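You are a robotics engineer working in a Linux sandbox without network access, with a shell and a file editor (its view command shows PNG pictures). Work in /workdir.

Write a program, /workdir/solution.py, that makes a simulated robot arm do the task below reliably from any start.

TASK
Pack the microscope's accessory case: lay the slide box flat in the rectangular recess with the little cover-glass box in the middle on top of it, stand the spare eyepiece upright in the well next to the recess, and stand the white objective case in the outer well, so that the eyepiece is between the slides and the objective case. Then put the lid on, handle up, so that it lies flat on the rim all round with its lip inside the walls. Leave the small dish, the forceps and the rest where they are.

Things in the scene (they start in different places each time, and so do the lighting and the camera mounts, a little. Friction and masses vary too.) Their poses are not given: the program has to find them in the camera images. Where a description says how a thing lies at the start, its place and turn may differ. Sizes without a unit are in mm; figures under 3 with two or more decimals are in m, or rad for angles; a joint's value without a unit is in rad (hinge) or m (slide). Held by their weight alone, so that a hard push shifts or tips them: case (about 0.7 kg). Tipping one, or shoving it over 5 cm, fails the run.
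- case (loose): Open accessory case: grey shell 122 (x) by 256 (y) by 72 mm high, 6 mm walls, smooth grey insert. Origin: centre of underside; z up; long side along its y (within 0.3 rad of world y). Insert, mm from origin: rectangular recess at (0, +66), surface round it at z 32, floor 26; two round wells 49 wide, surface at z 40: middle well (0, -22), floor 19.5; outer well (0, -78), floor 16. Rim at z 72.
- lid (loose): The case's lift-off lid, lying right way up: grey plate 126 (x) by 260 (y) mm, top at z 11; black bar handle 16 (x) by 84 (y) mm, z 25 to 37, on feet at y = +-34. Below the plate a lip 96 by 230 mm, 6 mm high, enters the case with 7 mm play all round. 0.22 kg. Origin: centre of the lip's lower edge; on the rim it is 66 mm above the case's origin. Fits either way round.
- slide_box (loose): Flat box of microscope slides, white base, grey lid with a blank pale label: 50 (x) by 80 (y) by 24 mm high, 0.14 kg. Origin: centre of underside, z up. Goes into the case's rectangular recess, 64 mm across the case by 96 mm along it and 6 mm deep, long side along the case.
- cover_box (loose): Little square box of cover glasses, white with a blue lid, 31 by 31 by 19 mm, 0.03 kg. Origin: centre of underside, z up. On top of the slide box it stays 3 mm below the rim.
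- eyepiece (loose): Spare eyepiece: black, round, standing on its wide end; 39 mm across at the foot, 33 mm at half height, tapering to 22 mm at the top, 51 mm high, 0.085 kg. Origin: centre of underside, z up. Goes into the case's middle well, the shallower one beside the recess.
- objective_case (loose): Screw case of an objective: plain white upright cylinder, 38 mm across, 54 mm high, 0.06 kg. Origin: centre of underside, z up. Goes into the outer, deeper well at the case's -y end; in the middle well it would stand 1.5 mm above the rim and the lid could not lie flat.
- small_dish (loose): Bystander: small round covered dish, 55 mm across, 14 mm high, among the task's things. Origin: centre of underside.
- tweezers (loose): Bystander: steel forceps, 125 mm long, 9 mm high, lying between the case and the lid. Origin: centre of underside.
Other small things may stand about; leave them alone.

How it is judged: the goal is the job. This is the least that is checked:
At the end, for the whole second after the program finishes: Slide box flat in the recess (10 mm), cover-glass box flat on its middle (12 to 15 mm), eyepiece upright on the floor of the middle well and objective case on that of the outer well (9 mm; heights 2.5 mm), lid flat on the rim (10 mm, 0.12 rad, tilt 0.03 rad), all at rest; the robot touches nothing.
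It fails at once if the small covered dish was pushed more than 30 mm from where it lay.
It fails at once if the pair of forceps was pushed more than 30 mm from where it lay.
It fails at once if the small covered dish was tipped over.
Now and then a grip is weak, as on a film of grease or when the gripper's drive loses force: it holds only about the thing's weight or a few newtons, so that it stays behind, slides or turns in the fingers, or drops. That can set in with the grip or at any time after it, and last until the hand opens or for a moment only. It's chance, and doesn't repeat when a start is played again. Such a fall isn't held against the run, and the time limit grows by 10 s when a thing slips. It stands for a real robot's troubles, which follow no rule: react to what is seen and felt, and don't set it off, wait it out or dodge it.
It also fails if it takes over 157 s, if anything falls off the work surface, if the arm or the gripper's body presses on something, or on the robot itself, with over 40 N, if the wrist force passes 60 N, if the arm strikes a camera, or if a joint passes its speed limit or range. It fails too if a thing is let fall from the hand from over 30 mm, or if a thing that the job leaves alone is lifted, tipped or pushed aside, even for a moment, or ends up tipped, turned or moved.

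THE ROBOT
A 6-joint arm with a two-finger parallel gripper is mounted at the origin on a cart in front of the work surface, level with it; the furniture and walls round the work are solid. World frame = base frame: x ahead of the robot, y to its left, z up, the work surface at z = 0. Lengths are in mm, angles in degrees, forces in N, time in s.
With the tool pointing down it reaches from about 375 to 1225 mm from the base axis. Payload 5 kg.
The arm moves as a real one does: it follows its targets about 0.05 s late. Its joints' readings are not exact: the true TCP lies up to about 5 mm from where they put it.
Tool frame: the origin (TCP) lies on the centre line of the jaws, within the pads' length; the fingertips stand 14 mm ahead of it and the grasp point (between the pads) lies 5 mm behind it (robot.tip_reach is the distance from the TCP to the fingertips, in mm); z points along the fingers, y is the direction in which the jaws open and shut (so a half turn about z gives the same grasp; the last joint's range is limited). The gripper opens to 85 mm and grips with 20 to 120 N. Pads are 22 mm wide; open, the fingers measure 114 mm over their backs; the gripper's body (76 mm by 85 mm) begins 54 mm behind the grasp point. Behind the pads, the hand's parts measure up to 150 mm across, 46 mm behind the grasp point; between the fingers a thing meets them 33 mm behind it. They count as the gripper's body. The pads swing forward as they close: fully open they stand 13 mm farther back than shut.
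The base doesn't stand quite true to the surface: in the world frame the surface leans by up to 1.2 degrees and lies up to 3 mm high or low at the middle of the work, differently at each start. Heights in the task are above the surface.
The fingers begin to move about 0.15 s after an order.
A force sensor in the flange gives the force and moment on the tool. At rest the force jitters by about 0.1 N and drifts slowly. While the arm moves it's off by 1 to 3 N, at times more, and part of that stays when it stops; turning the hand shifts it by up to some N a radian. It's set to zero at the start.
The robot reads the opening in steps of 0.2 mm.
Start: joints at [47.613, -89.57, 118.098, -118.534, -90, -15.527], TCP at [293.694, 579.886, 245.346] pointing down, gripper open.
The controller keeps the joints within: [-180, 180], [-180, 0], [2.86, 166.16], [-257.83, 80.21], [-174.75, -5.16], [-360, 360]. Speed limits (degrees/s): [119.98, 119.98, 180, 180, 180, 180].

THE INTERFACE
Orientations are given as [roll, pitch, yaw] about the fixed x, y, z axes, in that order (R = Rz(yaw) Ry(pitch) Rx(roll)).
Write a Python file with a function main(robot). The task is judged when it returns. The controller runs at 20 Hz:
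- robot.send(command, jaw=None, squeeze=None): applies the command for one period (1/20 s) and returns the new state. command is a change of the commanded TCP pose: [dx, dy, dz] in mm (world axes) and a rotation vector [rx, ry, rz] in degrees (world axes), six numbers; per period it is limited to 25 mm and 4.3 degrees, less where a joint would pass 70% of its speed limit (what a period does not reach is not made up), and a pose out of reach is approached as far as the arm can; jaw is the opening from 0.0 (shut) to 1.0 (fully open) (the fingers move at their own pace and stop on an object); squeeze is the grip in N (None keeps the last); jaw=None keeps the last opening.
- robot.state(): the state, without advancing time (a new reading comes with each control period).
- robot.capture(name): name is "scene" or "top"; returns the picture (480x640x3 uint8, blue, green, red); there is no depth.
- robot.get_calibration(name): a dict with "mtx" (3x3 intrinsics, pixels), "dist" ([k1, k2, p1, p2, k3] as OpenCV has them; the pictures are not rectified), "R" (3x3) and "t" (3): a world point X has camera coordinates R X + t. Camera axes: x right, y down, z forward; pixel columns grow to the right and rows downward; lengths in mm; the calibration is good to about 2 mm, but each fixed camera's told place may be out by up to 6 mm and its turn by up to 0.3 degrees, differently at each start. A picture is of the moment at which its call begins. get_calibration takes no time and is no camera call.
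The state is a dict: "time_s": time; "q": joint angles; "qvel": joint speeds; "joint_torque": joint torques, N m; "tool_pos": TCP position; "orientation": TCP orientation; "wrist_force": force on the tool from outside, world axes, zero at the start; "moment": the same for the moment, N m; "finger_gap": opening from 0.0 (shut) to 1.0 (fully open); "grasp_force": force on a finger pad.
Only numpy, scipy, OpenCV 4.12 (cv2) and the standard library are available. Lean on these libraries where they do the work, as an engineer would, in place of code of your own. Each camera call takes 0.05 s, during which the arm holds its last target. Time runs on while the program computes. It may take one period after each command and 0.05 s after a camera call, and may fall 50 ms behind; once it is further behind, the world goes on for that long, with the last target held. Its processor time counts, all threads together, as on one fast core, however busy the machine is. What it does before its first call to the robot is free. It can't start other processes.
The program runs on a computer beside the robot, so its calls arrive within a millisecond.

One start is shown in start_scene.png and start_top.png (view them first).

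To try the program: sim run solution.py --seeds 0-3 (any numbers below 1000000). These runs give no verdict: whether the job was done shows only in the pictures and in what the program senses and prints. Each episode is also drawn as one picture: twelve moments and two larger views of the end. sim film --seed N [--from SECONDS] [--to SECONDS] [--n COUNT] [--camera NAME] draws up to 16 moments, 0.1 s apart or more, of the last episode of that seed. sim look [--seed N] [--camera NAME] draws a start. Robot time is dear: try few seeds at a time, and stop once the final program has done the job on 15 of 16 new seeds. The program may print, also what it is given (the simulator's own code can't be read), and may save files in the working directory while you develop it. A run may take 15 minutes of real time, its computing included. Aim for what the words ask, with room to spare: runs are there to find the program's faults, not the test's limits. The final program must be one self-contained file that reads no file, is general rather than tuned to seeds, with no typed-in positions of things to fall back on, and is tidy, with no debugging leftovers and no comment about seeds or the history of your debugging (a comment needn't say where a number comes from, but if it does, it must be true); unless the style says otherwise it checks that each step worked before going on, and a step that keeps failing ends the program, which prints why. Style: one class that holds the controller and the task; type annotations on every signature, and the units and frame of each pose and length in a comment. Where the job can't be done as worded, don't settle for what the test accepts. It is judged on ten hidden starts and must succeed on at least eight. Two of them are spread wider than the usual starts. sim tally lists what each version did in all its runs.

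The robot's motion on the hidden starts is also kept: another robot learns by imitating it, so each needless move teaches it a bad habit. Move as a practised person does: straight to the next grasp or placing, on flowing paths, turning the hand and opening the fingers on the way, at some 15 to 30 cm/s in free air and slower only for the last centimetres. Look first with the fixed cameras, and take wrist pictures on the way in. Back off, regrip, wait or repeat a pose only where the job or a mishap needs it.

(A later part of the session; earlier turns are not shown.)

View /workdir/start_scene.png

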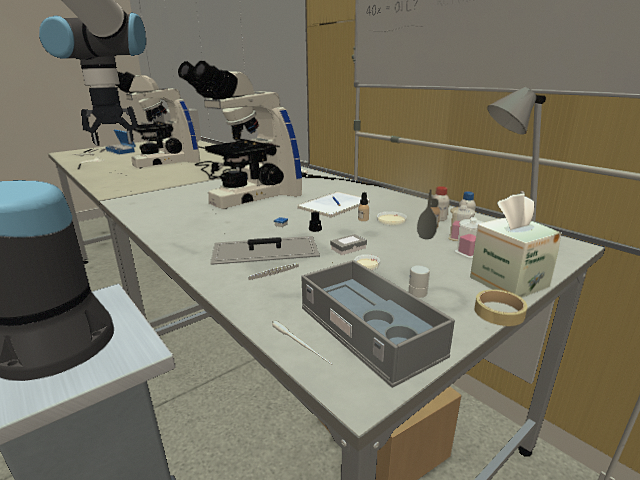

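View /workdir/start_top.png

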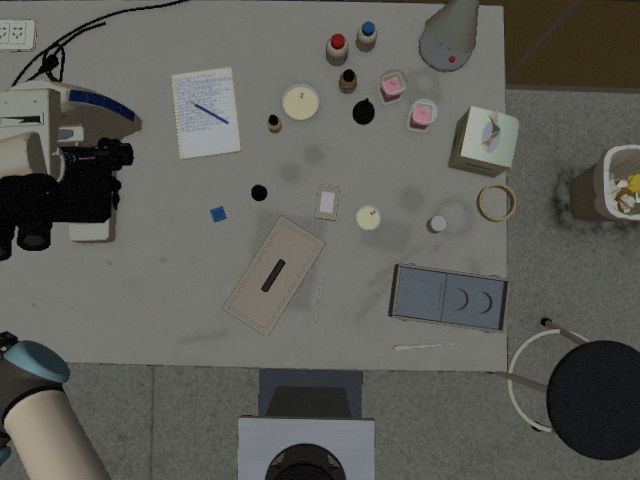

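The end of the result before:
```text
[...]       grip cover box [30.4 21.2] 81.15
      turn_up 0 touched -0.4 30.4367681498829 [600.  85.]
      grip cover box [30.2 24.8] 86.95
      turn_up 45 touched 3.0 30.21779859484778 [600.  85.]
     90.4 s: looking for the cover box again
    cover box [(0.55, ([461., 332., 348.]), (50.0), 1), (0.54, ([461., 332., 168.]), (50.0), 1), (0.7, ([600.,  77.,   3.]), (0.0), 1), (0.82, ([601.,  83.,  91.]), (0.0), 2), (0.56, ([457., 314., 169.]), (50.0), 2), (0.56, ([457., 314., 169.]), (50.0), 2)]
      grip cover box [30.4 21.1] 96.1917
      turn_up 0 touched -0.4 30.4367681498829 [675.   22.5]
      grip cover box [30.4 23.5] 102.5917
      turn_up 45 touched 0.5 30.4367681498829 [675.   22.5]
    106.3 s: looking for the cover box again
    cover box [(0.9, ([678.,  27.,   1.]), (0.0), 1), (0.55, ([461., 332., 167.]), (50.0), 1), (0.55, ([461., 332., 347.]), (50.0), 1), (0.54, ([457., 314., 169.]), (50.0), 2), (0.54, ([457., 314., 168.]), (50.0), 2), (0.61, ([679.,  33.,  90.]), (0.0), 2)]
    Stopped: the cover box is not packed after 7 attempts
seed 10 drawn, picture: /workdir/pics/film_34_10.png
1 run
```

```bash
cd /workdir; rm -f data/run_70658.pkl data/run_67958.pkl; cat p_head.py p_see.py
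```

```bash
cd /workdir; cat p_act.py; cat p_dev.py; sim tally
```

```text
"""Pack the microscope's accessory case and put its lid on.

One Kalman filter holds the errors of both cameras and of the joint readings, the lean of the
work surface and the pose of every thing. It is fed with the edges of the things and of the
robot's own wrist in the pictures, so that the hand and the things end up in one frame.

Lengths are in mm, angles in degrees, forces in N, times in s. Frames:
  world    the robot's base frame
  surface  the world frame, tilted and lifted so that z = 0 is the work surface
  thing    origin in the middle of a thing's underside, z up, y along its long side
  tool     origin at the TCP, z along the fingers, y the direction in which the jaws move
A "pose" is a 4x4 matrix; a "place" is [x, y, z, yaw] in the surface frame.
"""
from functools import partial
from operator import itemgetter
from typing import Any, Callable

import cv2
import numpy as np
from scipy import fft
from scipy.spatial.transform import Rotation

Array = np.ndarray
Shape = dict[str, Any]

# Shapes as they show in pictures, in mm in the thing's frame, made of
#   boxes (width, length, z0, z1), frames (width, length, z, y): level rectangles,
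#   drums (radius, z0, z1) and rings (radius, z, y): level circles.
# walls (width, length, z0, z1, x, y) hide what is behind them; without walls the solids do.
# key: the outline by which it is first found from above; yaws: the turns at which it is tried.
# tumbles (tilt in degrees, height of its middle): how else it can lie after a fall;
# hold: the point on its axis by which it is gripped then; seam: height of a fine line round it.
SHAPES: dict[str, Shape] = {
    "case": dict(
        size=(122, 256, 72),
        walls=[(5, 254, 0, 71.5, -57.5, 0), (5, 254, 0, 71.5, 57.5, 0),
               (120, 5, 0, 71.5, 0, -124.5), (120, 5, 0, 71.5, 0, 124.5)],
        key=dict(frames=[(122, 256, 72, 0), (110, 244, 72, 0)]), yaws=range(-30, 31, 2)),
    "lid": dict(
        size=(126, 260, 37), frames=[(126, 260, 11, 0)], boxes=[(16, 84, 25, 37)],
        walls=[(126, 260, 6, 11, 0, 0), (16, 84, 25, 37, 0, 0)],
        key=dict(frames=[(16, 84, 37, 0)]), yaws=range(-90, 90, 6)),
    "slide box": dict(
        size=(50, 80, 24), boxes=[(50, 80, 12, 24)], frames=[(30, 48, 24, 0)],
        key=dict(frames=[(50, 80, 24, 0), (30, 48, 24, 0)]), yaws=range(-90, 90, 9)),
    "cover box": dict(
        size=(31, 31, 19), boxes=[(31, 31, 14, 19)],
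        key=dict(frames=[(31, 31, 19, 0)]), yaws=range(-45, 45, 15),
        tumbles=[(90, 15.5), (180, 9.5)], hold=9.5),
    "eyepiece": dict(
        size=(39, 39, 51), drums=[(18.7, 0, 12), (16.5, 12, 28), (11, 28, 51)],
        key=dict(rings=[(19, 8, 0)]), yaws=[0], tumbles=[(99.5, 15)], hold=32),
    "objective case": dict(
        size=(38, 38, 54), drums=[(18.4, 0, 54)], key=dict(rings=[(19, 54, 0)]), yaws=[0],
        tumbles=[(90, 19)], hold=30, seam=21),
}
CORNERS = np.array([(1, 1), (-1, 1), (-1, -1), (1, -1)]) / 2
CASE_INSIDE = (110.0, 244.0)  # between the walls, mm
LID_PLATE = 11.0  # height of the lid's plate, mm
INSERT_LOW, INSERT_HIGH, INSERT_STEP = 32.0, 40.0, 10.0  # heights, and y between them; mm, case

# The arm (a UR10e): Denavit-Hartenberg rows (d mm, a mm, alpha degrees), the last to the TCP.
LINKS = [(180.7, 0, 90), (0, -612.7, 0), (0, -571.55, 0),
         (174.15, 0, 90), (119.85, 0, -90), (275.05, 0, 0)]
# Marks on the wrist, in mm from the tool axis and behind the TCP, fitted to pictures of the arm:
# the blue cap (its lower hem slants, and it sits a little towards the arm), and the bright band
# that reaches down to the gripper's mount.
CAP_RADIUS, CAP_SHOULDER, CAP_HEM, CAP_SLANT, CAP_INSET = 45.4, 317.5, 297.6, 33.4, 3.5
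BAND_RADIUS, BAND_TOP, MOUNT_RADIUS, MOUNT_TOP = 44.7, 208.8, 37.3, 160.8

# The filter's state: camera shifts (mm) and turns, joint offsets, the surface's height (mm) and
# lean, the offset of the wrist's marks (mm), and [x, y, yaw] of each thing in the surface frame.
CAMERA = {"top": np.arange(0, 6), "scene": np.arange(6, 12)}
JOINTS = np.arange(12, 18)
SURFACE = np.arange(18, 21)
MARKS = np.arange(21, 23)
THING = {name: np.arange(23 + 3 * i, 26 + 3 * i) for i, name in enumerate(SHAPES)}
SIGMA = np.array(2 * [3, 3, 3, .15, .15, .15] + 6 * [.1] + [3, .7, .7] + [1.5, 1.5]
                 + len(SHAPES) * [30, 30, 10])
EDGE_WEIGHT = 45.0  # what a whole outline counts for, 1 / pixels^2
WRIST_SUPPORT = .4  # the share of the wrist's edges that must show for it to count as seen

# The map in which things are looked for: the part of the surface ahead of the robot (mm).
MAP_ORIGIN, MAP_CELL, MAP_CELLS = np.array([240.0, -560.0]), 2.5, (288, 448)
MAP_MIDDLE = MAP_ORIGIN + MAP_CELL * np.array(MAP_CELLS) / 2

# The job, in order. seat: where the thing's origin goes (mm, case frame); width: across the jaws
# (mm); opening: of the jaws on the way to it (mm); tips: height of the fingertips above its origin
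# (mm); turn: between its grasps (degrees); play: how far from its seat it may end up (mm).
JOBS: dict[str, dict[str, Any]] = {
    "slide box": dict(seat=(0, 66, 26), width=50, opening=68, tips=11, turn=180, play=6),
    "cover box": dict(seat=(0, 66, 50), width=31, opening=49, tips=5, turn=90, play=8),
    "eyepiece": dict(seat=(0, -22, 19.5), width=29, opening=54, tips=27, turn=10, play=6.5),
    "objective case": dict(seat=(0, -78, 16), width=38, opening=56, tips=29, turn=10, play=6.5),
    "lid": dict(seat=(0, 0, 66), width=16, opening=40, tips=17, turn=180, play=6),
}

PERIOD = .05  # s
SPEED, END_SPEED, TOUCH_SPEED = 280.0, 30.0, 10.0  # mm/s
ACCELERATION = 800.0  # mm/s^2
TURN_SPEED = 70.0  # degrees/s
CRUISE, BEND = 112.0, 36.0  # height of the lowest thing carried, and size of the corners, mm
OVERTRAVEL = 4.0  # how far below its seat a thing is aimed, so that it is felt to land, mm
STROKE = 85.0  # the jaws' full opening, mm
FINGER_THICKNESS, PAD_WIDTH = 14.5, 22.0  # mm
SQUEEZE = 20.0  # N; so light that a thing slides in the fingers before it is pressed hard
TOUCH, KNOCK = 4.0, 12.0  # the push that counts as contact when creeping and when moving, N
ATTEMPTS = 7  # at each thing


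def pose(shift: Any = (0, 0, 0), turn: Any = (0, 0, 0)) -> Array:
    """The pose with this shift (mm) and rotation vector (degrees), in the frame they are in."""
    matrix = np.eye(4)
    matrix[:3, :3] = cv2.Rodrigues(np.radians(np.asarray(turn, float)))[0]
    matrix[:3, 3] = shift
    return matrix


def moved(matrix: Array, points: Array) -> Array:
    """Points (mm) of a pose's own frame, in the frame that the pose is given in."""
    return points @ matrix[:3, :3].T + matrix[:3, 3]


def heading(yaw: Any) -> Array:
    """Level unit vectors [x, y] at these angles from the x axis."""
    return np.stack([np.cos(np.radians(yaw)), np.sin(np.radians(yaw))], -1)


def link_poses(joints: Array) -> list[Array]:
    """World poses of the arm's six links; the last is the tool's."""
    poses = [np.diag([-1.0, -1.0, 1.0, 1.0])]
    for angle, (d, a, alpha) in zip(joints, LINKS):
        poses.append(poses[-1] @ pose((0, 0, d), (0, 0, angle)) @ pose((a, 0, 0), (alpha, 0, 0)))
    return [*poses[1:6], poses[6] @ pose(turn=(0, 0, -90))]


def surface_pose(x: Array) -> Array:
    """World pose of the surface frame for the filter state x."""
    height, *lean = x[SURFACE]
    return pose((*MAP_MIDDLE, height), (*lean, 0)) @ pose((*-MAP_MIDDLE, 0))


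def tumble_pose(name: str, tumble: int) -> Array:
    """Pose (mm) of a thing that has tipped towards +y this many times, in the level frame on the
    floor under its middle."""
    middle = SHAPES[name]["size"][2] / 2
    tilt, height = [(0, middle), *SHAPES[name].get("tumbles", [])][tumble]
    return pose((0, 0, height), (-tilt, 0, 0)) @ pose((0, 0, -middle))


def line(start: Any, end: Any, step: float) -> Array:
    """Edge samples about `step` mm apart, in the frame of the two ends. A sample holds a point,
    the edge's direction, and -1 or 1 if a dark wall shows below or above it, else 0."""
    start, span = np.asarray(start, float), np.subtract(end, start)
    length = np.linalg.norm(span)
    count = max(round(length / step), 1)
    points = start + np.outer((np.arange(count) + .5) / count, span)
    return np.hstack([points, np.tile([*span / length, 0], (count, 1))])


def circle(radius: float, z: float, y: float, step: float) -> Array:
    """Edge samples of a level circle about (0, y, z), mm in the thing's frame."""
    out = heading(np.linspace(0, 360, round(2 * np.pi * radius / step), endpoint=False))
    zero = np.zeros(len(out))
    return np.column_stack([radius * out + (0, y), zero + z, -out[:, 1], out[:, 0], zero, zero])


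def flanks(radius: float, z0: float, z1: float, eye: Array, step: float) -> list[Array]:
    """Edge samples of an upright cylinder's two sides as seen from `eye` (mm, its own frame)."""
    side = np.array([-eye[1], eye[0]]) * radius / np.hypot(eye[0], eye[1])
    return [line((*s, z0), (*s, z1), step) for s in (side, -side)]


def rectangle(width: float, length: float, z: float, y: float, step: float) -> Array:
    """Edge samples of a level rectangle about (0, y, z), mm in the thing's frame."""
    ends = CORNERS * (width, length) + (0, y)
    return np.vstack([line((*ends[i - 1], z), (*ends[i], z), step) for i in range(4)])


def case_edges(eye: Array, step: float) -> Array:
    """Edge samples of the case as seen from `eye` (mm, all in the case's frame)."""
    def wall(top: Array, foot: Any, outward: int) -> Array:
        """The upper and lower edges of those parts of a wall that face the eye."""
        low = top.copy()
        low[:, 2], low[:, 6], top[:, 6] = foot, 1, -1
        both = np.vstack([top, low])
        return both[outward * ((eye[:2] - both[:, :2]) * both[:, [4, 3]]) @ (1, -1) > 0]

    outside, inside = (rectangle(*size, 71.5, 0, step) for size in ((120.5, 255), CASE_INSIDE))
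    edges = [wall(outside.copy(), 0, 1), wall(rectangle(64, 96, INSERT_LOW, 66, step), 26, -1),
             wall(inside, np.where(inside[:, 1] > INSERT_STEP, INSERT_LOW, INSERT_HIGH), -1),
             outside[((eye[:2] - outside[:, :2]) * outside[:, [4, 3]]) @ (1, -1) <= 0]]
    for _, y, floor in (JOBS["eyepiece"]["seat"], JOBS["objective case"]["seat"]):
        edges.append(wall(circle(24.5, INSERT_HIGH, y, step / 2), floor, -1))
    if eye[2] < np.hypot(eye[0], eye[1]):
        edges += [line((*c, 0), (*c, 71.5), step) for c in CORNERS * (120.5, 255)]
    return np.vstack(edges)


def drum_edges(drums: list[tuple], eye: Array, step: float) -> list[Array]:
    """Edge samples of a stack of cylinders as seen from `eye` (mm, all in the thing's frame).
    A stack of several is taken to be all of one colour, so that only its outline shows."""
    from_side = abs(eye[2]) < np.hypot(eye[0], eye[1])
    radius, _, top = drums[-1] if from_side else drums[0]
    foot, head = circle(drums[0][0], 0, 0, step), circle(radius, top, 0, step)
    edges = [foot[foot[:, :2] @ eye[:2] * eye[2] > 0],
             head[(head[:, :2] @ eye[:2] * eye[2] < 0) | (len(drums) == 1 and eye[2] > 0)]]
    return edges + [side for drum in drums if from_side for side in flanks(*drum, eye, step)]


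def shape_edges(shape: Shape, eye: Array | None, step: float) -> Array:
    """Edge samples of a shape as seen from `eye` (mm, all in the thing's frame)."""
    edges = [circle(*ring, step) for ring in shape.get("rings", [])]
    edges += [rectangle(*frame, step) for frame in shape.get("frames", [])]
    for width, length, z0, z1 in shape.get("boxes", []):
        edges += [rectangle(width, length, z, 0, step) for z in (z0, z1)]
        if eye[2] < np.hypot(eye[0], eye[1]):
            edges += [line((*c, z0), (*c, z1), step) for c in CORNERS * (width, length)]
    if "drums" in shape:
        edges += drum_edges(shape["drums"], eye, step)
    return np.vstack(edges)


def hidden_by(shape: Shape, points: Array, eye: Array) -> Array:
    """Which points a shape hides from `eye` (mm, all in the thing's frame)."""
    walls = shape.get("walls") or [(*box, 0, 0) for box in shape.get("boxes", [])]
    walls = walls or [(1.4 * r, 1.4 * r, z0, z1, 0, 0) for r, z0, z1 in shape["drums"]]
    hidden = np.zeros(len(points), bool)
    for width, length, z0, z1, x, y in walls:
        low = np.array([x - width / 2, y - length / 2, z0]) + .1
        high = np.array([x + width / 2, y + length / 2, z1]) - .1
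        a, b = (low - points) / (eye - points + 1e-9), (high - points) / (eye - points + 1e-9)
        hidden |= np.maximum(np.minimum(a, b).max(1), 0) < np.maximum(a, b).min(1)
    return hidden


def visible_edges(name: str, tumble: int, eye: Array, step: float) -> Array:
    """Samples of those edges of a thing that show from `eye` (mm, all in the thing's frame)."""
    shape = SHAPES[name]
    if tumble and "boxes" in shape:
        shape = dict(boxes=[(*shape["size"][:2], 0, shape["size"][2])])
    edges = case_edges(eye, step) if name == "case" else shape_edges(shape, eye, step)
    return edges if "drums" in shape else edges[~hidden_by(shape, edges[:, :3], eye)]


def edge_field(picture: Array, faint: float) -> Array:
    """Per pixel a complex number: its angle is twice that of the edge's normal, and its size
    goes from 0 to 1 as the contrast (grey levels a pixel) passes `faint`."""
    picture = np.atleast_3d(picture).astype(np.float32)
    gx, gy = (np.atleast_3d(cv2.Sobel(picture, -1, *order, scale=1 / 8))
              for order in ((1, 0), (0, 1)))
    xx, yy, xy = (np.einsum("ijk,ijk->ij", a, b) / picture.shape[2]
                  for a, b in ((gx, gx), (gy, gy), (gx, gy)))
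    field = np.dstack([xx - yy, 2 * xy]) / (xx + yy + faint ** 2)[..., None]
    return cv2.GaussianBlur(field, (0, 0), .7).view(np.complex64)[..., 0]


def darkening_field(picture: Array, faint: float) -> Array:
    """Per pixel a complex number that points to the darker side, sized as in edge_field."""
    grey = np.atleast_3d(picture).mean(2, dtype=np.float32)
    fall = np.dstack([cv2.Sobel(grey, -1, *order, scale=-1 / 8) for order in ((1, 0), (0, 1))])
    fall /= np.sqrt((fall ** 2).sum(2, keepdims=True) + 4 * faint ** 2)
    return fall.view(np.complex64)[..., 0]


def sample(picture: Array, pixels: Array) -> Array:
    """The picture's values at a two-dimensional array of [column, row] pixels."""
    return cv2.remap(picture, pixels.astype(np.float32), None, cv2.INTER_LINEAR,
                     borderMode=cv2.BORDER_REPLICATE)


def nearest_edges(picture: Array, pixels: Array, normals: Array, dark: Array, reach: float,
                  faint: float) -> tuple[Array, Array]:
    """How far along its normal (pixels) each pixel's edge lies, and how clear it is (0 to 1).
    `dark` is 1 where the edge is darker ahead, -1 where it is darker behind, 0 if unknown."""
    steps = np.arange(-reach - 1, reach + 1.01, .25)
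    across = pixels[:, None] + steps[:, None] * normals[:, None]
    along = normals[:, None, ::-1] * (1, -1)
    profile = np.atleast_3d(sum(sample(picture, across + k * along) for k in (-1, 0, 1)) / 3)
< truncated lines 280-467 >
...ay], Array],
            index: Array, faint: float, least: float) -> float:
        """Match edge samples (mm, in the frame whose world pose is frame(x)) with a picture.
        Returns the share of them that is there; from `least` on the filter is updated."""
        def pixels_at(x: Array, shift: Any = 0.0) -> Array:
            """The samples' pixels, after a shift (mm) in their own frame."""
            return self.project(camera, moved(frame(x), edges[:, :3] + shift), x)

        pixels = pixels_at(self.x)
        low, high = pixels.min(0).astype(int) - 20, pixels.max(0).astype(int) + 21
        if (low < 0).any() or (high > picture.shape[1::-1]).any():
            return 0.0
        normals = (pixels_at(self.x, edges[:, 3:6]) - pixels)[:, ::-1] * (1, -1)
        normals /= np.linalg.norm(normals, axis=1, keepdims=True)
        dark = edges[:, 6] * np.sign(((pixels_at(self.x, (0, 0, 1)) - pixels) * normals).sum(1))
        slope = np.zeros((len(edges), 2, len(self.x)))
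        for i in np.r_[CAMERA[camera], index]:
            slope[..., i] = (pixels_at(self.x + .01 * (np.arange(len(self.x)) == i)) - pixels) / .01

        # The best whole-pixel shift, within what the filter allows, is where the matching starts.
        spread = slope.mean(0) @ self.covariance @ slope.mean(0).T + .5 * np.eye(2)
        shifts = np.mgrid[-16:17, -16:17].reshape(2, -1).T
        distance = (shifts @ (np.linalg.inv(spread) + np.eye(2) / 12) * shifts).sum(1)
        shifts, distance = shifts[distance < 16], distance[distance < 16]
        patch, facing = picture[low[1]:high[1], low[0]:high[0]], normals @ (1, -1j)
        column, row = (np.rint(pixels - low).astype(int) + shifts[:, None]).transpose(2, 0, 1)
        found = edge_field(patch, faint)[row, column] * facing ** 2
        if dark.any():
            darker = darkening_field(patch, faint)[row, column] * facing * dark
            found = np.where(dark, darker, found)
        found = found.real.mean(1)
        offset = shifts[np.argmax(found - .004 * distance)] + np.zeros_like(pixels)

        # An outline's errors are mostly common to its samples, so many samples count as few.
        rows = np.einsum("ni,nij->nj", normals, slope)
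        prior = np.linalg.inv(self.covariance)
        # Edges show a little too far in or out, so the outline's size is not taken as a measure.
        swell = (normals * (pixels - pixels.mean(0))).sum(1)
        for reach in (3.0, 2.0, 1.5, 1.5):
            gap, clear = nearest_edges(picture, pixels + offset, normals, dark, reach, faint)
            weight = clear / (1 + (2 * gap / reach) ** 2) * EDGE_WEIGHT / len(edges)
            free = rows - np.outer(swell, weight * swell @ rows / (weight @ swell ** 2 + 1e-6))
            covariance = np.linalg.inv(prior + free.T * weight @ free)
            change = covariance @ free.T @ (weight * (gap + (offset * normals).sum(1)))
            offset = slope @ change
        support = float(np.mean(clear * np.exp(-gap ** 2)))
        if support >= least:
            self.x, self.covariance = self.x + change, covariance
        return support

    def behind_arm(self, camera: str, points: Array) -> Array:
        """Which world points (mm) the arm hides in a camera's latest picture."""
        links = link_poses(self.pictures[camera][1])
        elbow, wrist1, wrist2, wrist3, tcp = (link[:3, 3] for link in links[1:])
        out, down = links[2][:3, 2], links[5][:3, 2]
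        limbs = [(elbow + 40 * out, wrist1 + 40 * out, 60), (wrist1, wrist2, 62),
                 (wrist2, wrist3, 58), (wrist3 - 30 * down, tcp - 30 * down, 62)]
        eye = self.camera_pose(camera, self.x)[:3, 3]
        rays = (points - eye) / np.linalg.norm(points - eye, axis=1, keepdims=True)
        hidden = np.zeros(len(points), bool)
        for start, end, radius in limbs:
            balls = np.linspace(start, end, int(np.linalg.norm(end - start) / 30) + 2) - eye
            hidden |= ((balls ** 2).sum(1) - (rays @ balls.T) ** 2 < radius ** 2).any(1)
        return hidden

    def sight_thing(self, name: str, camera: str, least: float = .35) -> float | None:
        """Fit a thing to a camera's latest picture. Returns the share of its edges that is
        there, or None if too much of it is hidden to tell."""
        frame, step = self.thing_pose(name, self.x), 3 + SHAPES[name]["size"][1] / 60
        edges = visible_edges(name, self.tumble[name], self.eye(camera, frame), step)
        points = moved(frame, edges[:, :3])
        hidden = self.behind_arm(camera, points)
        for other in self.rest.keys() - {name}:
            other_frame = self.thing_pose(other, self.x)
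            hidden |= hidden_by(SHAPES[other], moved(np.linalg.inv(other_frame), points),
                                self.eye(camera, other_frame))
        if hidden.mean() > .4:
            return None
        return self.fit(camera, self.pictures[camera][0], edges[~hidden],
                        partial(self.thing_pose, name), np.r_[SURFACE, THING[name]],
                        3.0 if camera == "top" else 6.0, least)

    def sight_wrist(self, camera: str) -> float:
        """Fit the wrist's marks to a camera's latest picture: from above its blue cap, from the
        side the bright band above the gripper. Returns the share of their edges that is there."""
        picture, joints = self.pictures[camera]

        def frame(x: Array) -> Array:
            """World pose of the wrist: at the TCP, z up the tool axis, y away from the arm."""
            wrist = link_poses(joints + x[JOINTS])[4]
            return wrist @ pose((*x[MARKS], LINKS[5][0]), (180, 0, 0))

        eye = self.eye(camera, frame(self.x))
        if camera == "top":
            edges = circle(CAP_RADIUS, CAP_SHOULDER, 0, 4)
            near = edges[:, :2] @ eye[:2] > CAP_RADIUS ** 2
            outward = edges[:, 1] / CAP_RADIUS
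            edges[near, 2] = np.minimum(CAP_HEM - CAP_SLANT * outward[near], CAP_SHOULDER + 10)
            edges[:, 1] -= CAP_INSET
            picture = np.clip(picture[..., 0] - picture[..., 2], -5, 40) * 1.5
        else:
            arcs = np.vstack([circle(BAND_RADIUS, BAND_TOP, 0, 4),
                              circle(MOUNT_RADIUS, MOUNT_TOP, 0, 4)])
            arcs[:, 6] = np.where(arcs[:, 2] > MOUNT_TOP, 1, -1)
            facing = arcs[:, :2] @ eye[:2] / np.hypot(*arcs[:, :2].T) / np.hypot(*eye[:2])
            edges = np.vstack([arcs[facing > .5],
                               *flanks(BAND_RADIUS, MOUNT_TOP + 12, BAND_TOP + 10, eye, 4),
                               *flanks(MOUNT_RADIUS, MOUNT_TOP - 36, MOUNT_TOP - 4, eye, 4)])
        return self.fit(camera, picture, edges, frame, np.r_[JOINTS, MARKS], 12.0, WRIST_SUPPORT)

    def candidates(self, name: str, tumble: int, allowed: Array) -> list[Array]:
        """Likely places (mm, surface frame) of a thing that lies this way, best first, among the
        allowed cells of the surface map."""
        shape, eye = SHAPES[name], self.eye("top", surface_pose(self.x))
        key, yaws = shape_edges(shape["key"], None, 1.0), shape["yaws"]
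        if tumble:
            lying = tumble_pose(name, tumble)
            key, yaws = visible_edges(name, tumble, eye[2] * lying[2, :3], 1.0), range(0, 360, 12)
            key[:, :3], key[:, 3:6] = moved(lying, key[:, :3]), key[:, 3:6] @ lying[:3, :3].T
        height = key[:, 2].mean()
        grow = eye[2] / (eye[2] - height)
        best, best_yaw = np.full(MAP_CELLS, -1.0, np.float32), np.zeros(MAP_CELLS)
        for yaw in yaws:
            turn = np.exp(1j * np.radians(yaw))
            spots = -(key[:, :2] @ (1, 1j)) * turn * grow / MAP_CELL
            kernel = np.zeros(MAP_CELLS, np.complex64)
            np.add.at(kernel, (np.rint(spots.real).astype(int), np.rint(spots.imag).astype(int)),
                      (key[:, 3:5] @ (1, 1j) * turn) ** 2 / len(key))
            score = fft.ifft2(self.spectrum * fft.fft2(kernel)).real
            best_yaw[score > best] = yaw
            best = np.maximum(best, score)
        peaks = allowed & (best == cv2.dilate(best, np.ones((9, 9)))) & (best > .15)
        cells = np.argwhere(peaks)[np.argsort(-best[peaks])]
        places = []
        for cell in cells[:60]:
            ray = (MAP_ORIGIN + MAP_CELL * cell - eye[:2]) / eye[2]
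            floor = 0.0
            for _ in range(3):
                spot = eye[:2] + ray * (eye[2] - floor - height)
                floor = self.floor_at(spot, name, tumble)
            places.append(np.r_[spot, floor, best_yaw[tuple(cell)]])
        return places

    def looks_like(self, name: str) -> bool:
        """Whether the top of a thing, where it is taken to be, has the right colour next to the
        surface's."""
        height = SHAPES[name]["size"][2] / (2 if self.tumble[name] or name == "eyepiece" else 1)
        half = 4 if name == "lid" else 9
        spots = np.array([(x, y, height) for x in (-half, 0, half) for y in (-9, 0, 9)])
        pixels = self.project("top", moved(self.thing_pose(name, self.x), spots), self.x)
        tones = sample(self.pictures["top"][0], pixels[None])[0] / self.table_colour
        tone = np.median(tones, 0)
        if name == "lid":
            return tone.mean() < .7
        if name == "eyepiece":
            return np.sort(tones.max(1))[-2] < .65
        if name == "cover box" and not self.tumble[name]:
            return tone[0] > max(1.7 * tone[2], .5)
        return name == "case" or (tone.mean() > .8 and tone.max() < 1.6 * tone.min())

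    def footprint(self, name: str, margin: float, in_picture: bool = True) -> Array:
        """The cells of the surface map under a thing, or behind it in the top picture, with
        `margin` mm added all round."""
        width, length, height = SHAPES[name]["size"] + margin * np.array([2, 2, 0])
        outline = (dict(frames=[(width, length, z, 0) for z in (0, height)])
                   if "drums" not in SHAPES[name] else
                   dict(rings=[(width / 2, z, 0) for z in (0, height)]))
        points = moved(self.standing(name, self.x), shape_edges(outline, None, 2.0)[:, :3])
        flat, eye = points[:, :2], self.eye("top", surface_pose(self.x))
        if in_picture:
            flat = eye[:2] + (flat - eye[:2]) * eye[2] / (eye[2] - points[:, 2:])
        hull = cv2.convexHull(np.rint((flat - MAP_ORIGIN) / MAP_CELL).astype(np.int32)[:, ::-1])
        return cv2.fillConvexPoly(np.zeros(MAP_CELLS, np.uint8), hull, 1) > 0

    def crowding(self, name: str) -> float:
        """The share of a narrow strip round a thing that is not bare surface."""
        strip = self.footprint(name, 12) & ~self.footprint(name, 6)
        return float(self.clutter[strip].mean()) if strip.any() else 1.0

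    def read_map(self) -> None:
        """Draw the latest top picture onto the surface and note what is seen there."""
        cells = np.moveaxis(np.indices(MAP_CELLS)[:, ::8, ::8] + 3.5, 0, -1)
        coarse = np.dstack([MAP_ORIGIN + MAP_CELL * cells, np.zeros(cells.shape[:2])])
        pixels = self.project("top", moved(surface_pose(self.x), coarse), self.x)
        picture, pixels = self.pictures["top"][0], cv2.resize(pixels, MAP_CELLS[::-1])
        chart = sample(picture, pixels)
        change = cv2.blur(np.abs(cv2.blur(picture - self.first_picture, (3, 3))).max(2), (7, 7))
        self.changed = sample(change, pixels) > 7
        self.table_colour = np.median(chart[::4, ::4], (0, 1))
        self.spectrum = fft.fft2(edge_field(chart, 3.0))
        self.clutter = np.abs(edge_field(chart, 8.0)) > .3

    def line_at(self, name: str, z: float) -> float:
        """How clear a fine line across a lying cylinder is near `z` mm on its axis, grey levels."""
        radius = SHAPES[name]["size"][0] / 2
        across, along = np.meshgrid(np.linspace(-9, 9, 9), z + np.arange(-6, 7))
        spots = np.dstack([across, -np.sqrt(radius ** 2 - across ** 2), along])
        pixels = self.project("top", moved(self.thing_pose(name, self.x), spots), self.x)
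        grey = sample(self.pictures["top"][0], pixels).mean(2)
        dip = np.median(np.minimum(grey[:-6], grey[6:]) - grey[3:-3], 1)
        return float(dip.max())

    def find(self, name: str, allowed: Array, fallen: bool) -> bool:
        """Search the allowed cells of the surface map for a thing; if it may have `fallen`, in
        every way it can lie and with both cameras. Returns whether it was found."""
        known, trials = (self.x, self.covariance), []
        for tumble in range(1 + fallen * len(SHAPES[name].get("tumbles", []))):
            self.tumble[name], enough = tumble, len(trials) + 3
            for place in self.candidates(name, tumble, allowed):
                self.assume(name, place)
                if self.looks_like(name) and (support := self.sight_thing(name, "top")):
                    side = self.sight_thing(name, "scene", .5) if fallen else None
                    support = support if side is None else (2 * support + side) / 3
                    merit = support if fallen else support - .5 * self.crowding(name)
                    trials.append((merit, self.x, self.covariance, place[2], tumble))
                self.x, self.covariance = known
                if len(trials) == enough:
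                    break
        if fallen or globals().get("ALL"): print(name, [(round(t[0],2), t[1][THING[name]].round(), *t[3:]) for t in trials]) #DBG
        best = max(trials, key=itemgetter(0), default=(0.0,))
        if best[0] < (.55 if fallen else .4):
            self.rest.pop(name, None)
            return False
        _, self.x, self.covariance, self.rest[name], self.tumble[name] = best
        return True

    def find_again(self, name: str) -> bool:
        """Search for a thing that has moved: where the picture differs from the start and where
        it last stood, so that no look-alike in the background is taken for it."""
        allowed = self.changed | (name in self.rest and self.footprint(name, 0))
        for other in self.rest.keys() - {name, "case", "lid", "slide box"}:
            allowed &= ~self.footprint(other, 0)
        if not self.find(name, allowed, True):
            return False
        shape = SHAPES[name]
        if self.tumble[name] and "seam" in shape:  # only the seam tells its two ends apart
            seam, height = shape["seam"], shape["size"][2]
            if self.line_at(name, height - seam) > self.line_at(name, seam):
                self.x[THING[name][2]] += 180
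        return True

    def survey(self) -> None:
        """Find all the things."""
        for camera in CAMERA:
            self.capture(camera)
        self.first_picture = self.pictures["top"][0]
        self.read_map()
        for name in SHAPES:
            if not self.find(name, np.ones(MAP_CELLS, bool), False):
                raise RuntimeError(f"the {name} is not to be seen")
        for name in SHAPES:
            self.sight_thing(name, "scene", .5)
        self.sight_wrist("scene")
```

```text

    # ---------------------------------------------------------------- moving

    def reported_pose(self) -> Array:
        """World pose (mm) of the tool as the robot reports it."""
        turn = Rotation.from_euler("xyz", self.state["orientation"], degrees=True)
        return pose(self.state["tool_pos"], turn.as_rotvec(degrees=True))

    def surface_to_command(self) -> Array:
        """The matrix that turns a true tool pose in the surface frame into the one to command."""
        joints = self.state["q"]
        true = link_poses(joints + self.x[JOINTS])[5]
        return link_poses(joints)[5] @ np.linalg.inv(true) @ surface_pose(self.x)

    def tool(self) -> Array:
        """The commanded pose (mm) of the tool in the surface frame."""
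        return np.linalg.inv(self.surface_to_command()) @ self.command

    def gap(self) -> float:
        """The opening of the jaws, mm."""
        return STROKE * self.state["finger_gap"]

    def step(self, tool: Array | None = None, gap: float | None = None) -> None:
        """One period towards a tool pose (surface frame) and an opening (mm); None: as before."""
        target = self.command if tool is None else self.surface_to_command() @ tool
        turn = Rotation.from_matrix(target[:3, :3] @ self.command[:3, :3].T)
        change = [*(target - self.command)[:3, 3], *turn.as_rotvec(degrees=True)]
        self.state = self.robot.send(change, None if gap is None else gap / STROKE, SQUEEZE)
        self.command = target

    def move(self, via: list[Array], goal: Array, gap: float | None = None, creep: float = 0.0,
             slide: float = 0.0) -> str:
        """Move past the points `via` to the tool pose `goal` (mm, surface frame), setting the
        jaws to `gap` mm once clear of the things. The last `creep` mm are crept, and `slide` mm
        more if the load has slipped. Returns "arrived", "touched" or "lost" (the load)."""
        start = self.tool()
        path = plan_path(start, via, goal)
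        forces = [self.state["wrist_force"]]
        gone, speed, empty = 0.0, 0.0, 0  # mm, mm/s, periods with nothing between the pads
        while gone < path[-1, 0] and not (empty > 2 and speed < END_SPEED):
            free = max(path[-1, 0] - gone - creep - slide * self.slipped, 0)
            speed = min(max(speed + ACCELERATION * PERIOD * (-2 if empty else 1), 0),
                        max(np.interp(gone + speed * PERIOD / 2, *path.T[:2]), TOUCH_SPEED),
                        (TOUCH_SPEED if creep else END_SPEED) + 7 * free)
            gone += speed * PERIOD
            point = np.array([np.interp(gone, path[:, 0], column) for column in path.T[2:]])
            tool = pose(turn=point[3:]) @ start
            tool[:3, 3] = point[:3]
            self.step(tool, gap if point[2] > CRUISE - BEND / 2 else None)

            forces.append(self.state["wrist_force"])
            push = forces[-1] - np.median(forces[-7:], 0)
            if path[-1, 0] - gone < 2 * BEND and goal[2, 3] < point[2] + .1 and (
                    push[2] > (TOUCH if speed < END_SPEED else KNOCK)):
                return "touched"
            if self.grip:
                empty = empty + 1 if self.state["grasp_force"] < .1 else 0
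                self.slipped |= (abs(self.gap() - self.grip[0]) > .5
                                 or abs(self.state["grasp_force"] / self.grip[1] - 1) > .08)
        return "lost" if empty else "arrived"

    def arch(self, goal: Array, hang: float) -> list[Array]:
        """The corners (mm, surface frame) of a path up, across and down to the tool pose `goal`,
        for a hand or load whose lowest point hangs `hang` mm below the TCP."""
        return [np.r_[end[:2, 3], max(CRUISE + hang, end[2, 3])] for end in (self.tool(), goal)]

    def calibrate(self) -> bool:
        """Take a picture with each camera and learn from them where the wrist really is.
        Returns whether it was seen."""
        seen = False
        for camera in CAMERA:
            self.capture(camera)
            seen |= self.sight_wrist(camera) >= WRIST_SUPPORT
        return seen

    def release(self, gap: float) -> None:
        """Stop pressing down and open the jaws to `gap` mm."""
        tool = self.tool()
        reached = np.linalg.inv(self.surface_to_command()) @ self.reported_pose()
        tool[2, 3] = max(tool[2, 3], reached[2, 3])
        self.step(tool, gap)
        self.grip = None
        self.calibrate()
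        for _ in range(20):
            if self.gap() > gap - 4:
                return
            self.step()
        raise RuntimeError("the jaws do not open")

    # ---------------------------------------------------------------- the task

    def report(self, message: str) -> None:
        """Tell the operator how the job is going."""
        print(f"{self.state['time_s']:5.1f} s: {message}")

    def room(self, name: str, in_case: bool) -> Array:
        """For each cell of the surface map the distance (mm) to anything but this thing."""
        taken = (~self.footprint("case", -6, False) if in_case else
                 self.clutter & ~self.footprint(name, 7))
        place = self.place_of(name)
        for other in self.rest.keys() - {name}:
            if not (self.rest[other] < place[2] and self.is_over(place, other)):
                taken |= self.footprint(other, 0, False)
        return MAP_CELL * cv2.distanceTransform(np.uint8(~taken), cv2.DIST_L2, 3)

    def plan_grasp(self, name: str) -> Array:
        """The tool pose (mm, surface frame) for gripping a standing thing, turned so that the
        fingers have room beside it and the hand has little turning to do."""
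        job, place = JOBS[name], self.place_of(name)
        opening = job["opening"]
        now = jaw_yaw_of(self.tool())
        yaws = now + wrapped(place[3] + np.arange(0, 180, job["turn"]) - now, 180)
        room = self.room(name, self.is_over(place, "case"))

        def room_at(reach: float) -> Array:
            """Least room (mm) along the backs of the fingers, `reach` mm from the middle."""
            spots = np.stack([side * reach * heading(yaws) + across * heading(yaws + 90)
                              for side in (-1, 1) for across in (-12, 0, 12)], 1)
            return sample(room, ((place[:2] + spots - MAP_ORIGIN) / MAP_CELL)[..., ::-1]).min(1)

        turning = np.abs(yaws - now) + np.abs(wrapped(yaws - self.place_of("case")[3], 180))
        fingers = np.minimum(room_at(opening / 2 + 4), room_at(opening / 2 + FINGER_THICKNESS))
        knuckles = room_at(opening / 2 + 33)
        merit = 2 * np.minimum(fingers, 14) + np.minimum(knuckles, 14) - turning / 60
        hang = job["tips"] + self.robot.tip_reach - pad_setback(job["width"])
        return hand_pose(place[:3] + (0, 0, hang), yaws[np.argmax(merit)])

    def enter(self, name: str) -> None:
        """Bring the hand from its start to above the first thing, and calibrate it there."""
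        goal = self.plan_grasp(name)
        start = self.tool()[:3, 3]  # this and the corners below: mm, surface frame
        above = np.r_[goal[:2, 3], CRUISE + BEND / 2]
        goal[2, 3] = CRUISE - BEND
        # Tall things stand beside the start, so the hand comes in over the near edge.
        edge = np.array([start[0] + 60, max(start[1] - 240, goal[1, 3]), (start[2] + above[2]) / 2])
        self.move([edge, above], goal, JOBS[name]["opening"])
        if not self.calibrate():
            raise RuntimeError("neither camera finds the wrist, so the hand cannot be calibrated")

    def within_walls(self, tool: Array, opening: float) -> Array:
        """A tool pose (mm, surface frame) over the case, shifted as far as needed for the fingers
        at this opening (mm) to pass inside its walls."""
        case = self.standing("case", self.x)
        local = np.linalg.inv(case) @ tool
        hand = np.abs(local[:2, :2]) @ (PAD_WIDTH / 2, opening / 2 + FINGER_THICKNESS)
        most = np.array(CASE_INSIDE) / 2 - hand - 1.5
        local[:2, 3] = np.clip(local[:2, 3], -most, most)
        return case @ local

    def pick(self, name: str, goal: Array) -> bool:
        """Go to a tool pose (mm, surface frame) and grip a thing there.
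        Returns whether it is between the fingers; if not, they are opened again."""
        opening = JOBS[name]["opening"]
        far = np.linalg.norm((goal - self.tool())[:2, 3]) > 15 or self.tumble[name]
        creep = 5.0 if self.tumble[name] or self.rest[name] else 0.0
        if self.is_over(goal[:2, 3], "case"):  # slowly, as a finger may come down on the rim
            goal = self.within_walls(goal, opening)
            creep = max(SHAPES["case"]["size"][2] + self.robot.tip_reach - goal[2, 3], 10)
        via = self.arch(goal, self.robot.tip_reach) if far else []
        if self.move(via, goal, opening, creep) == "touched":
            self.step(pose((0, 0, 3)) @ self.tool())
        self.step(gap=0.0)
        self.calibrate()
        for _ in range(20):
            before = self.gap()
            self.step()
            if abs(self.gap() - before) < .3 and self.gap() < opening - 3:
                break
        self.grip, self.slipped = (self.gap(), max(self.state["grasp_force"], 1.0)), False
        print("  grip", name, np.round(self.grip, 1), self.state["time_s"]) #DBG
        if abs(self.gap() - JOBS[name]["width"]) < 7:
            return True
        self.release(opening)
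        return False

    def seat_of(self, name: str) -> Array:
        """The place where a thing belongs (mm, surface frame)."""
        case = self.standing("case", self.x)
        return np.r_[moved(case, np.array(JOBS[name]["seat"])), self.place_of("case")[3]]

    def is_seated(self, name: str) -> bool:
        """Whether a thing was last seen where it belongs."""
        off = self.place_of(name) - self.seat_of(name)
        askew = abs(wrapped(off[3], 180)) if JOBS[name]["turn"] == 180 else 0.0
        swing = np.radians(askew) * SHAPES[name]["size"][1] / 2
        return bool(np.hypot(*off[:2]) + swing / 2 < JOBS[name]["play"] and abs(off[2]) < 3
                    and not self.tumble[name])

    def put(self, name: str) -> bool:
        """Carry the thing in the hand to its seat and let go of it there.
        Returns whether it went all the way down."""
        job, start, seat = JOBS[name], self.tool(), self.seat_of(name)
        picked = self.pictures["top"][1]
        # Where the thing's origin is, mm in the tool frame.
        along_pads, _, hang = moved(np.linalg.inv(start), self.place_of(name)[:3])
        slide = SHAPES[name]["size"][2] - job["tips"]  # how far it can slip and still be held
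        now = jaw_yaw_of(start)
        goal = hand_pose(seat[:3], now + wrapped(seat[3] - now, 180))
        goal = goal @ pose((-along_pads, 0, OVERTRAVEL - hang))
        outcome = self.move(self.arch(goal, hang), goal, creep=OVERTRAVEL + 2, slide=slide)
        if outcome == "lost":
            print(name, "LOST", self.state["time_s"], self.tool()[:3, 3].round()) #DBG
            self.report(f"the {name} has slipped out of the fingers")
            self.release(job["opening"])
            self.follow_hand(name, picked, picked, self.rest[name], 3.0)
            return False

        def short() -> float:
            """How far above its seat the hand has stopped, mm."""
            return self.tool()[2, 3] - hang - seat[2]

        # Stopped short with a firm grip, the thing stands on an edge: feel for the way in.
        allowed = 3 + slide * self.slipped
        for side in 4 * heading(seat[3] + np.array([0, 180, 90, 270])):
            if short() < allowed:
                break
            print(name, "EDGE", short()) #DBG
            self.report(f"the {name} stands on an edge")
            beside = pose((*side, 0)) @ goal
            over = self.tool()[2, 3] + 4
            via = [np.r_[end[:2, 3], over] for end in (self.tool(), beside)]
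            self.move(via, beside, creep=over - goal[2, 3])
        print(name, outcome, "gap %.1f short %.1f" % (self.gap(), short()), "SLIPPED" * int(self.slipped), self.state["time_s"]) #DBG
        down = short() < allowed
        self.release(job["width"] + 12)
        doubt = 3.0 if self.slipped else .6
        self.follow_hand(name, picked, self.pictures["top"][1], seat[2], doubt)
        return down

    def clear_spot(self, name: str) -> Array:
        """A spot [x, y] (mm, surface frame) well within reach, with bare surface round it and no
        tall thing to its left or right, where the hand can lean to either side."""
        tall = np.zeros(MAP_CELLS, bool)
        for other in self.rest.keys() - {name}:
            tall |= self.footprint(other, -25 * (other == "lid"), False)
        lean_room = np.ones((round(130 / MAP_CELL), round(260 / MAP_CELL)), np.uint8)
        spots = MAP_ORIGIN + MAP_CELL * np.moveaxis(np.indices(MAP_CELLS), 0, -1)
        merit = (np.minimum(self.room(name, False), 55) - 40 * cv2.dilate(np.uint8(tall), lean_room)
                 - np.linalg.norm(spots - MAP_MIDDLE, axis=2) / 12)
        return spots[np.unravel_index(np.argmax(merit), MAP_CELLS)]

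    def turn_up(self, name: str) -> None:
        """Bring a fallen thing to a clear spot and give it a quarter turn towards upright, with
        the hand leaning one way as it grips and the other way as it lets go."""
        # The poses here are in the surface frame, mm. The thing is laid with its axis along y.
        tumble, yaw = self.tumble[name], self.place_of(name)[3]
        spot = pose((*self.clear_spot(name), 0), (0, 0, yaw - wrapped(yaw, 180)))
        laid, turned = (spot @ tumble_pose(name, count) for count in (tumble, tumble - 1))
        reach = self.robot.tip_reach - pad_setback(JOBS[name]["width"])
        for start, end, lean in ((self.standing(name, self.x), laid, 0), (laid, turned, 45)):
            now, across = jaw_yaw_of(self.tool()), start[:3, 0]
            jaw_yaw = now + wrapped(np.degrees(np.arctan2(across[1], across[0])) - now, 180)
            point = moved(start, np.array([0, 0, SHAPES[name]["hold"]]))
            past = 4 if lean else 6  # how far the fingertips reach past that point, mm
            tool = pose(point, -lean * across) @ hand_pose((0, 0, reach - past), jaw_yaw)
            if not self.pick(name, tool):
                return
            goal = pose((0, 0, -OVERTRAVEL)) @ end @ np.linalg.inv(start) @ tool
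            outcome = self.move(self.arch(goal, 10), goal, creep=OVERTRAVEL + 12)
            print("  turn_up", lean, outcome, round(self.tool()[2, 3] - goal[2, 3] - 4, 1), self.gap(), spot[:2, 3]) #DBG
            self.release(JOBS[name]["opening"])
            if outcome == "lost":
                return

    def is_there(self, name: str) -> bool | None:
        """Look for a thing where it is taken to be, in the latest pictures.
        Returns whether it is there, or None if it is hidden from both cameras."""
        top, side = self.sight_thing(name, "top", .6), self.sight_thing(name, "scene", .6)
        print("    there", name, top and round(top, 2), side and round(side, 2), name != "case" and (self.place_of(name) - self.seat_of(name)).round(1)) #DBG
        if top is not None:
            return top > .6 and self.looks_like(name)
        return None if side is None else side > .55

    def on_view(self) -> list[str]:
        """The packed things that no other packed thing lies on."""
        if "lid" in self.packed:
            return ["lid"]
        return [name for name in self.packed
                if name != "slide box" or "cover box" not in self.packed]

    def packing_holds(self) -> bool:
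        """Whether the latest pictures show no packed thing out of its seat."""
        return all(self.is_there(name) is not False and self.is_seated(name)
                   for name in self.on_view())

    def step_aside(self, degrees: float) -> None:
        """Swing the hand round the base by this angle, at cruising height and 450 mm out."""
        tool = self.tool()
        bearing = np.degrees(np.arctan2(tool[1, 3], tool[0, 3])) + degrees
        spot = 450 * heading(np.clip(bearing, -58, 40))
        goal = hand_pose((*spot, CRUISE + BEND), jaw_yaw_of(tool))
        self.move(self.arch(goal, BEND)[:1], goal)

    def look_again(self, name: str) -> None:
        """After a mishap with a thing, clear the view, find everything anew and note what is
        packed."""
        self.report(f"looking for the {name} again")
        for degrees in (-24, 55):
            self.step_aside(degrees)
            self.calibrate()
            self.read_map()
            shown = [other for other in JOBS if other not in self.packed] + self.on_view()
            missing = [] if self.find_again(name) else [name]
            for other in ["case", *shown]:
                if other != name and not missing and (
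                        other not in self.rest or self.is_there(other) is False):
                    missing += [] if self.find_again(other) else [other]
            if not missing:
                self.packed = [other for other in JOBS
                               if other not in shown or self.is_seated(other)]
                return
            name = missing[0]
        raise RuntimeError(f"the {name} is not to be seen after a mishap")

    def pack(self, name: str, check: bool) -> bool:
        """One attempt at packing a thing; if `check`, what is packed already is looked at while
        the fingers close. Returns whether all went well."""
        if self.tumble[name]:
            self.turn_up(name)
            return False
        if not self.pick(name, self.plan_grasp(name)):
            return False
        if check and not self.packing_holds():
            self.release(JOBS[name]["opening"])
            return False
        if not self.put(name):
            return False
        self.packed.append(name)
        self.report(f"the {name} is set down" + ", after a weak grip" * self.slipped)
        if name != "lid":
            return True
        self.move([], pose((0, 0, 50)) @ self.tool())
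        self.calibrate()
        return self.packing_holds()

    def stayed_behind(self, name: str) -> bool:
        """Whether a thing slid out of the rising fingers and is seen to stand under them."""
        place = self.place_of(name)
        if self.tumble[name] or self.is_over(place, "case"):
            return False
        offset = self.tool()[:3, 3] - place[:3]
        risen = offset[2] > SHAPES[name]["size"][2] + 8
        return bool(risen and np.hypot(*offset[:2]) < 15 and self.is_there(name))

    def run(self) -> None:
        """Do the whole job."""
        self.survey()
        self.enter(next(iter(JOBS)))
        failures, went_well = dict.fromkeys(JOBS, 0), True
        while name := next((name for name in JOBS if name not in self.packed), None):
            if failures[name] == ATTEMPTS:
                raise RuntimeError(f"the {name} is not packed after {ATTEMPTS} attempts")
            went_well = self.pack(name, check=went_well)
            if not went_well:
                failures[name] += 1
                if not self.stayed_behind(name):
                    self.look_again(name)
        offsets = (f"{name} {np.hypot(*(self.place_of(name) - self.seat_of(name))[:2]):.1f}"
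                   for name in JOBS)
        self.report("done; mm from their seats: " + ", ".join(offsets))


def main(robot: Any) -> None:
    """Pack the case; a step that keeps failing ends the program with the reason."""
    cv2.setNumThreads(1)
    try:
        Packer(robot).run()
    except RuntimeError as error:
        print(f"Stopped: {error}")

import pickle,time
class Rec:
    def __init__(s,r): s.r=r; s.log=[]; s.shots=[]; s.tip_reach=r.tip_reach; s.p=None
    def state(s): return s.r.state()
    def get_calibration(s,n): return s.r.get_calibration(n)
    def capture(s,n):
        st=s.r.state(); im=s.r.capture(n); s.shots.append((n,st,im)); return im
    def send(s,c,j=None,q=None):
        p=s.p
        if p.grip and getattr(p,'cur',None) in DROPS and j is None:
            d=np.linalg.norm(p.tool()[:2,3]-p.seat_of(p.cur)[:2])
            if d<DROPS[p.cur]*p.d0: del DROPS[p.cur]; s.seq=[p.gap()+3]*5+[0.0]; print("INJECT",p.cur)
        if getattr(s,'seq',None): j=s.seq.pop(0)/85
        st=s.r.send(c,j,q); s.log.append((np.array(c),j,st,s.p.x.copy())); return st
def main(robot):
    cv2.setNumThreads(1)
    r=Rec(robot); p=r.p=Packer(r)
    try:
        put=p.put
        def put2(name):
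            if name in TIP:
                a=TIP.pop(name); t=p.tool(); g=pose(t[:3,3]+(0,0,30 if name=='cover box' else 14),a*t[:3,1])@pose(-t[:3,3])@t
                p.move(p.arch(g,0),g); p.release(70); print("TIPPED",name); p.move([],pose((0,0,60))@p.tool()); return False
            p.cur=name; p.d0=np.linalg.norm(p.tool()[:2,3]-p.seat_of(name)[:2]); r=put(name); p.cur=None; return r
        p.put=put2
        if PROBE:
            ent=p.enter
            def enter(name):
                ent(name); g0=p.tool(); p.step(gap=0)
                for _ in range(12): p.step()
                g,o=p.plan_grasp(name); g[2,3]=24+14-7; p.move([],g,creep=14); print("PROBE tip z - 24 = %.1f"%((np.linalg.inv(p.surface_to_command())@p.reported_pose())[2,3]-14-24))
                p.move([],g0); p.release(o)
            p.enter=enter
        p.run(); print("DONE",p.state['time_s'])
        n=len(r.log)
        if FINAL_LOOK:
            g=p.tool(); g[:3,3]=(330,-330,190) if g[1,3]>0 else (400,-420,190)
            p.move([],g); p.capture('top'); p.capture('scene')
    except RuntimeError as e: print("Stopped:",e)
    finally:
        c={n:r.get_calibration(n) for n in CAMERA}
        key=int(abs(c['top']['t'][1])*1000)%100000
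        pickle.dump(dict(cal=c,log=r.log,shots=r.shots,x=p.x),open(f"data/run_{key}.pkl","wb")); print("key",key)
FINAL_LOOK=False
PROBE=False
DROPS={}
TIP={}
versions 1-1: 1 runs
version 2, grab.py: 15 runs, on seeds 1-15; peak wrist force 0 N, highest fall 0 mm, largest shift of a thing to be left alone 0 mm
version 3, fly.py: 1 runs, on seeds 3; peak wrist force 1 N, highest fall 0 mm, largest shift of a thing to be left alone 0 mm
version 4, dev.py: 1 runs, on seeds 3; peak wrist force 54 N, highest fall 0 mm, largest shift of a thing to be left alone 0 mm
version 5, dev.py: 3 runs, on seeds 0-2; peak wrist force 20 N, highest fall 0 mm, largest shift of a thing to be left alone 0 mm
version 6, dev.py: 4 runs, on seeds 4-7; peak wrist force 18 N, highest fall 0 mm, largest shift of a thing to be left alone 0 mm
version 7, drop.py: 2 runs, on seeds 8-9; peak wrist force 64 N, highest fall 90 mm, largest shift of a thing to be left alone 0 mm
version 8, drop.py: 1 runs, on seeds 9; peak wrist force 44 N, highest fall 19 mm, largest shift of a thing to be left alone 0 mm
version 9, drop.py: 1 runs, on seeds 9; peak wrist force 12 N, highest fall 91 mm, largest shift of a thing to be left alone 0 mm
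version 10, drop.py: 1 runs, on seeds 10; peak wrist force 19 N, highest fall 26 mm, largest shift of a thing to be left alone 0 mm
version 11, drop.py: 2 runs, on seeds 11-12; peak wrist force 8 N, highest fall 51 mm, largest shift of a thing to be left alone 0 mm
version 12, drop.py: 1 runs, on seeds 12; peak wrist force 43 N, highest fall 70 mm, largest shift of a thing to be left alone 0 mm
version 13, drop.py: 1 runs, on seeds 10; peak wrist force 19 N, highest fall 14 mm, largest shift of a thing to be left alone 0 mm
The program as it stands hasn't run.
```

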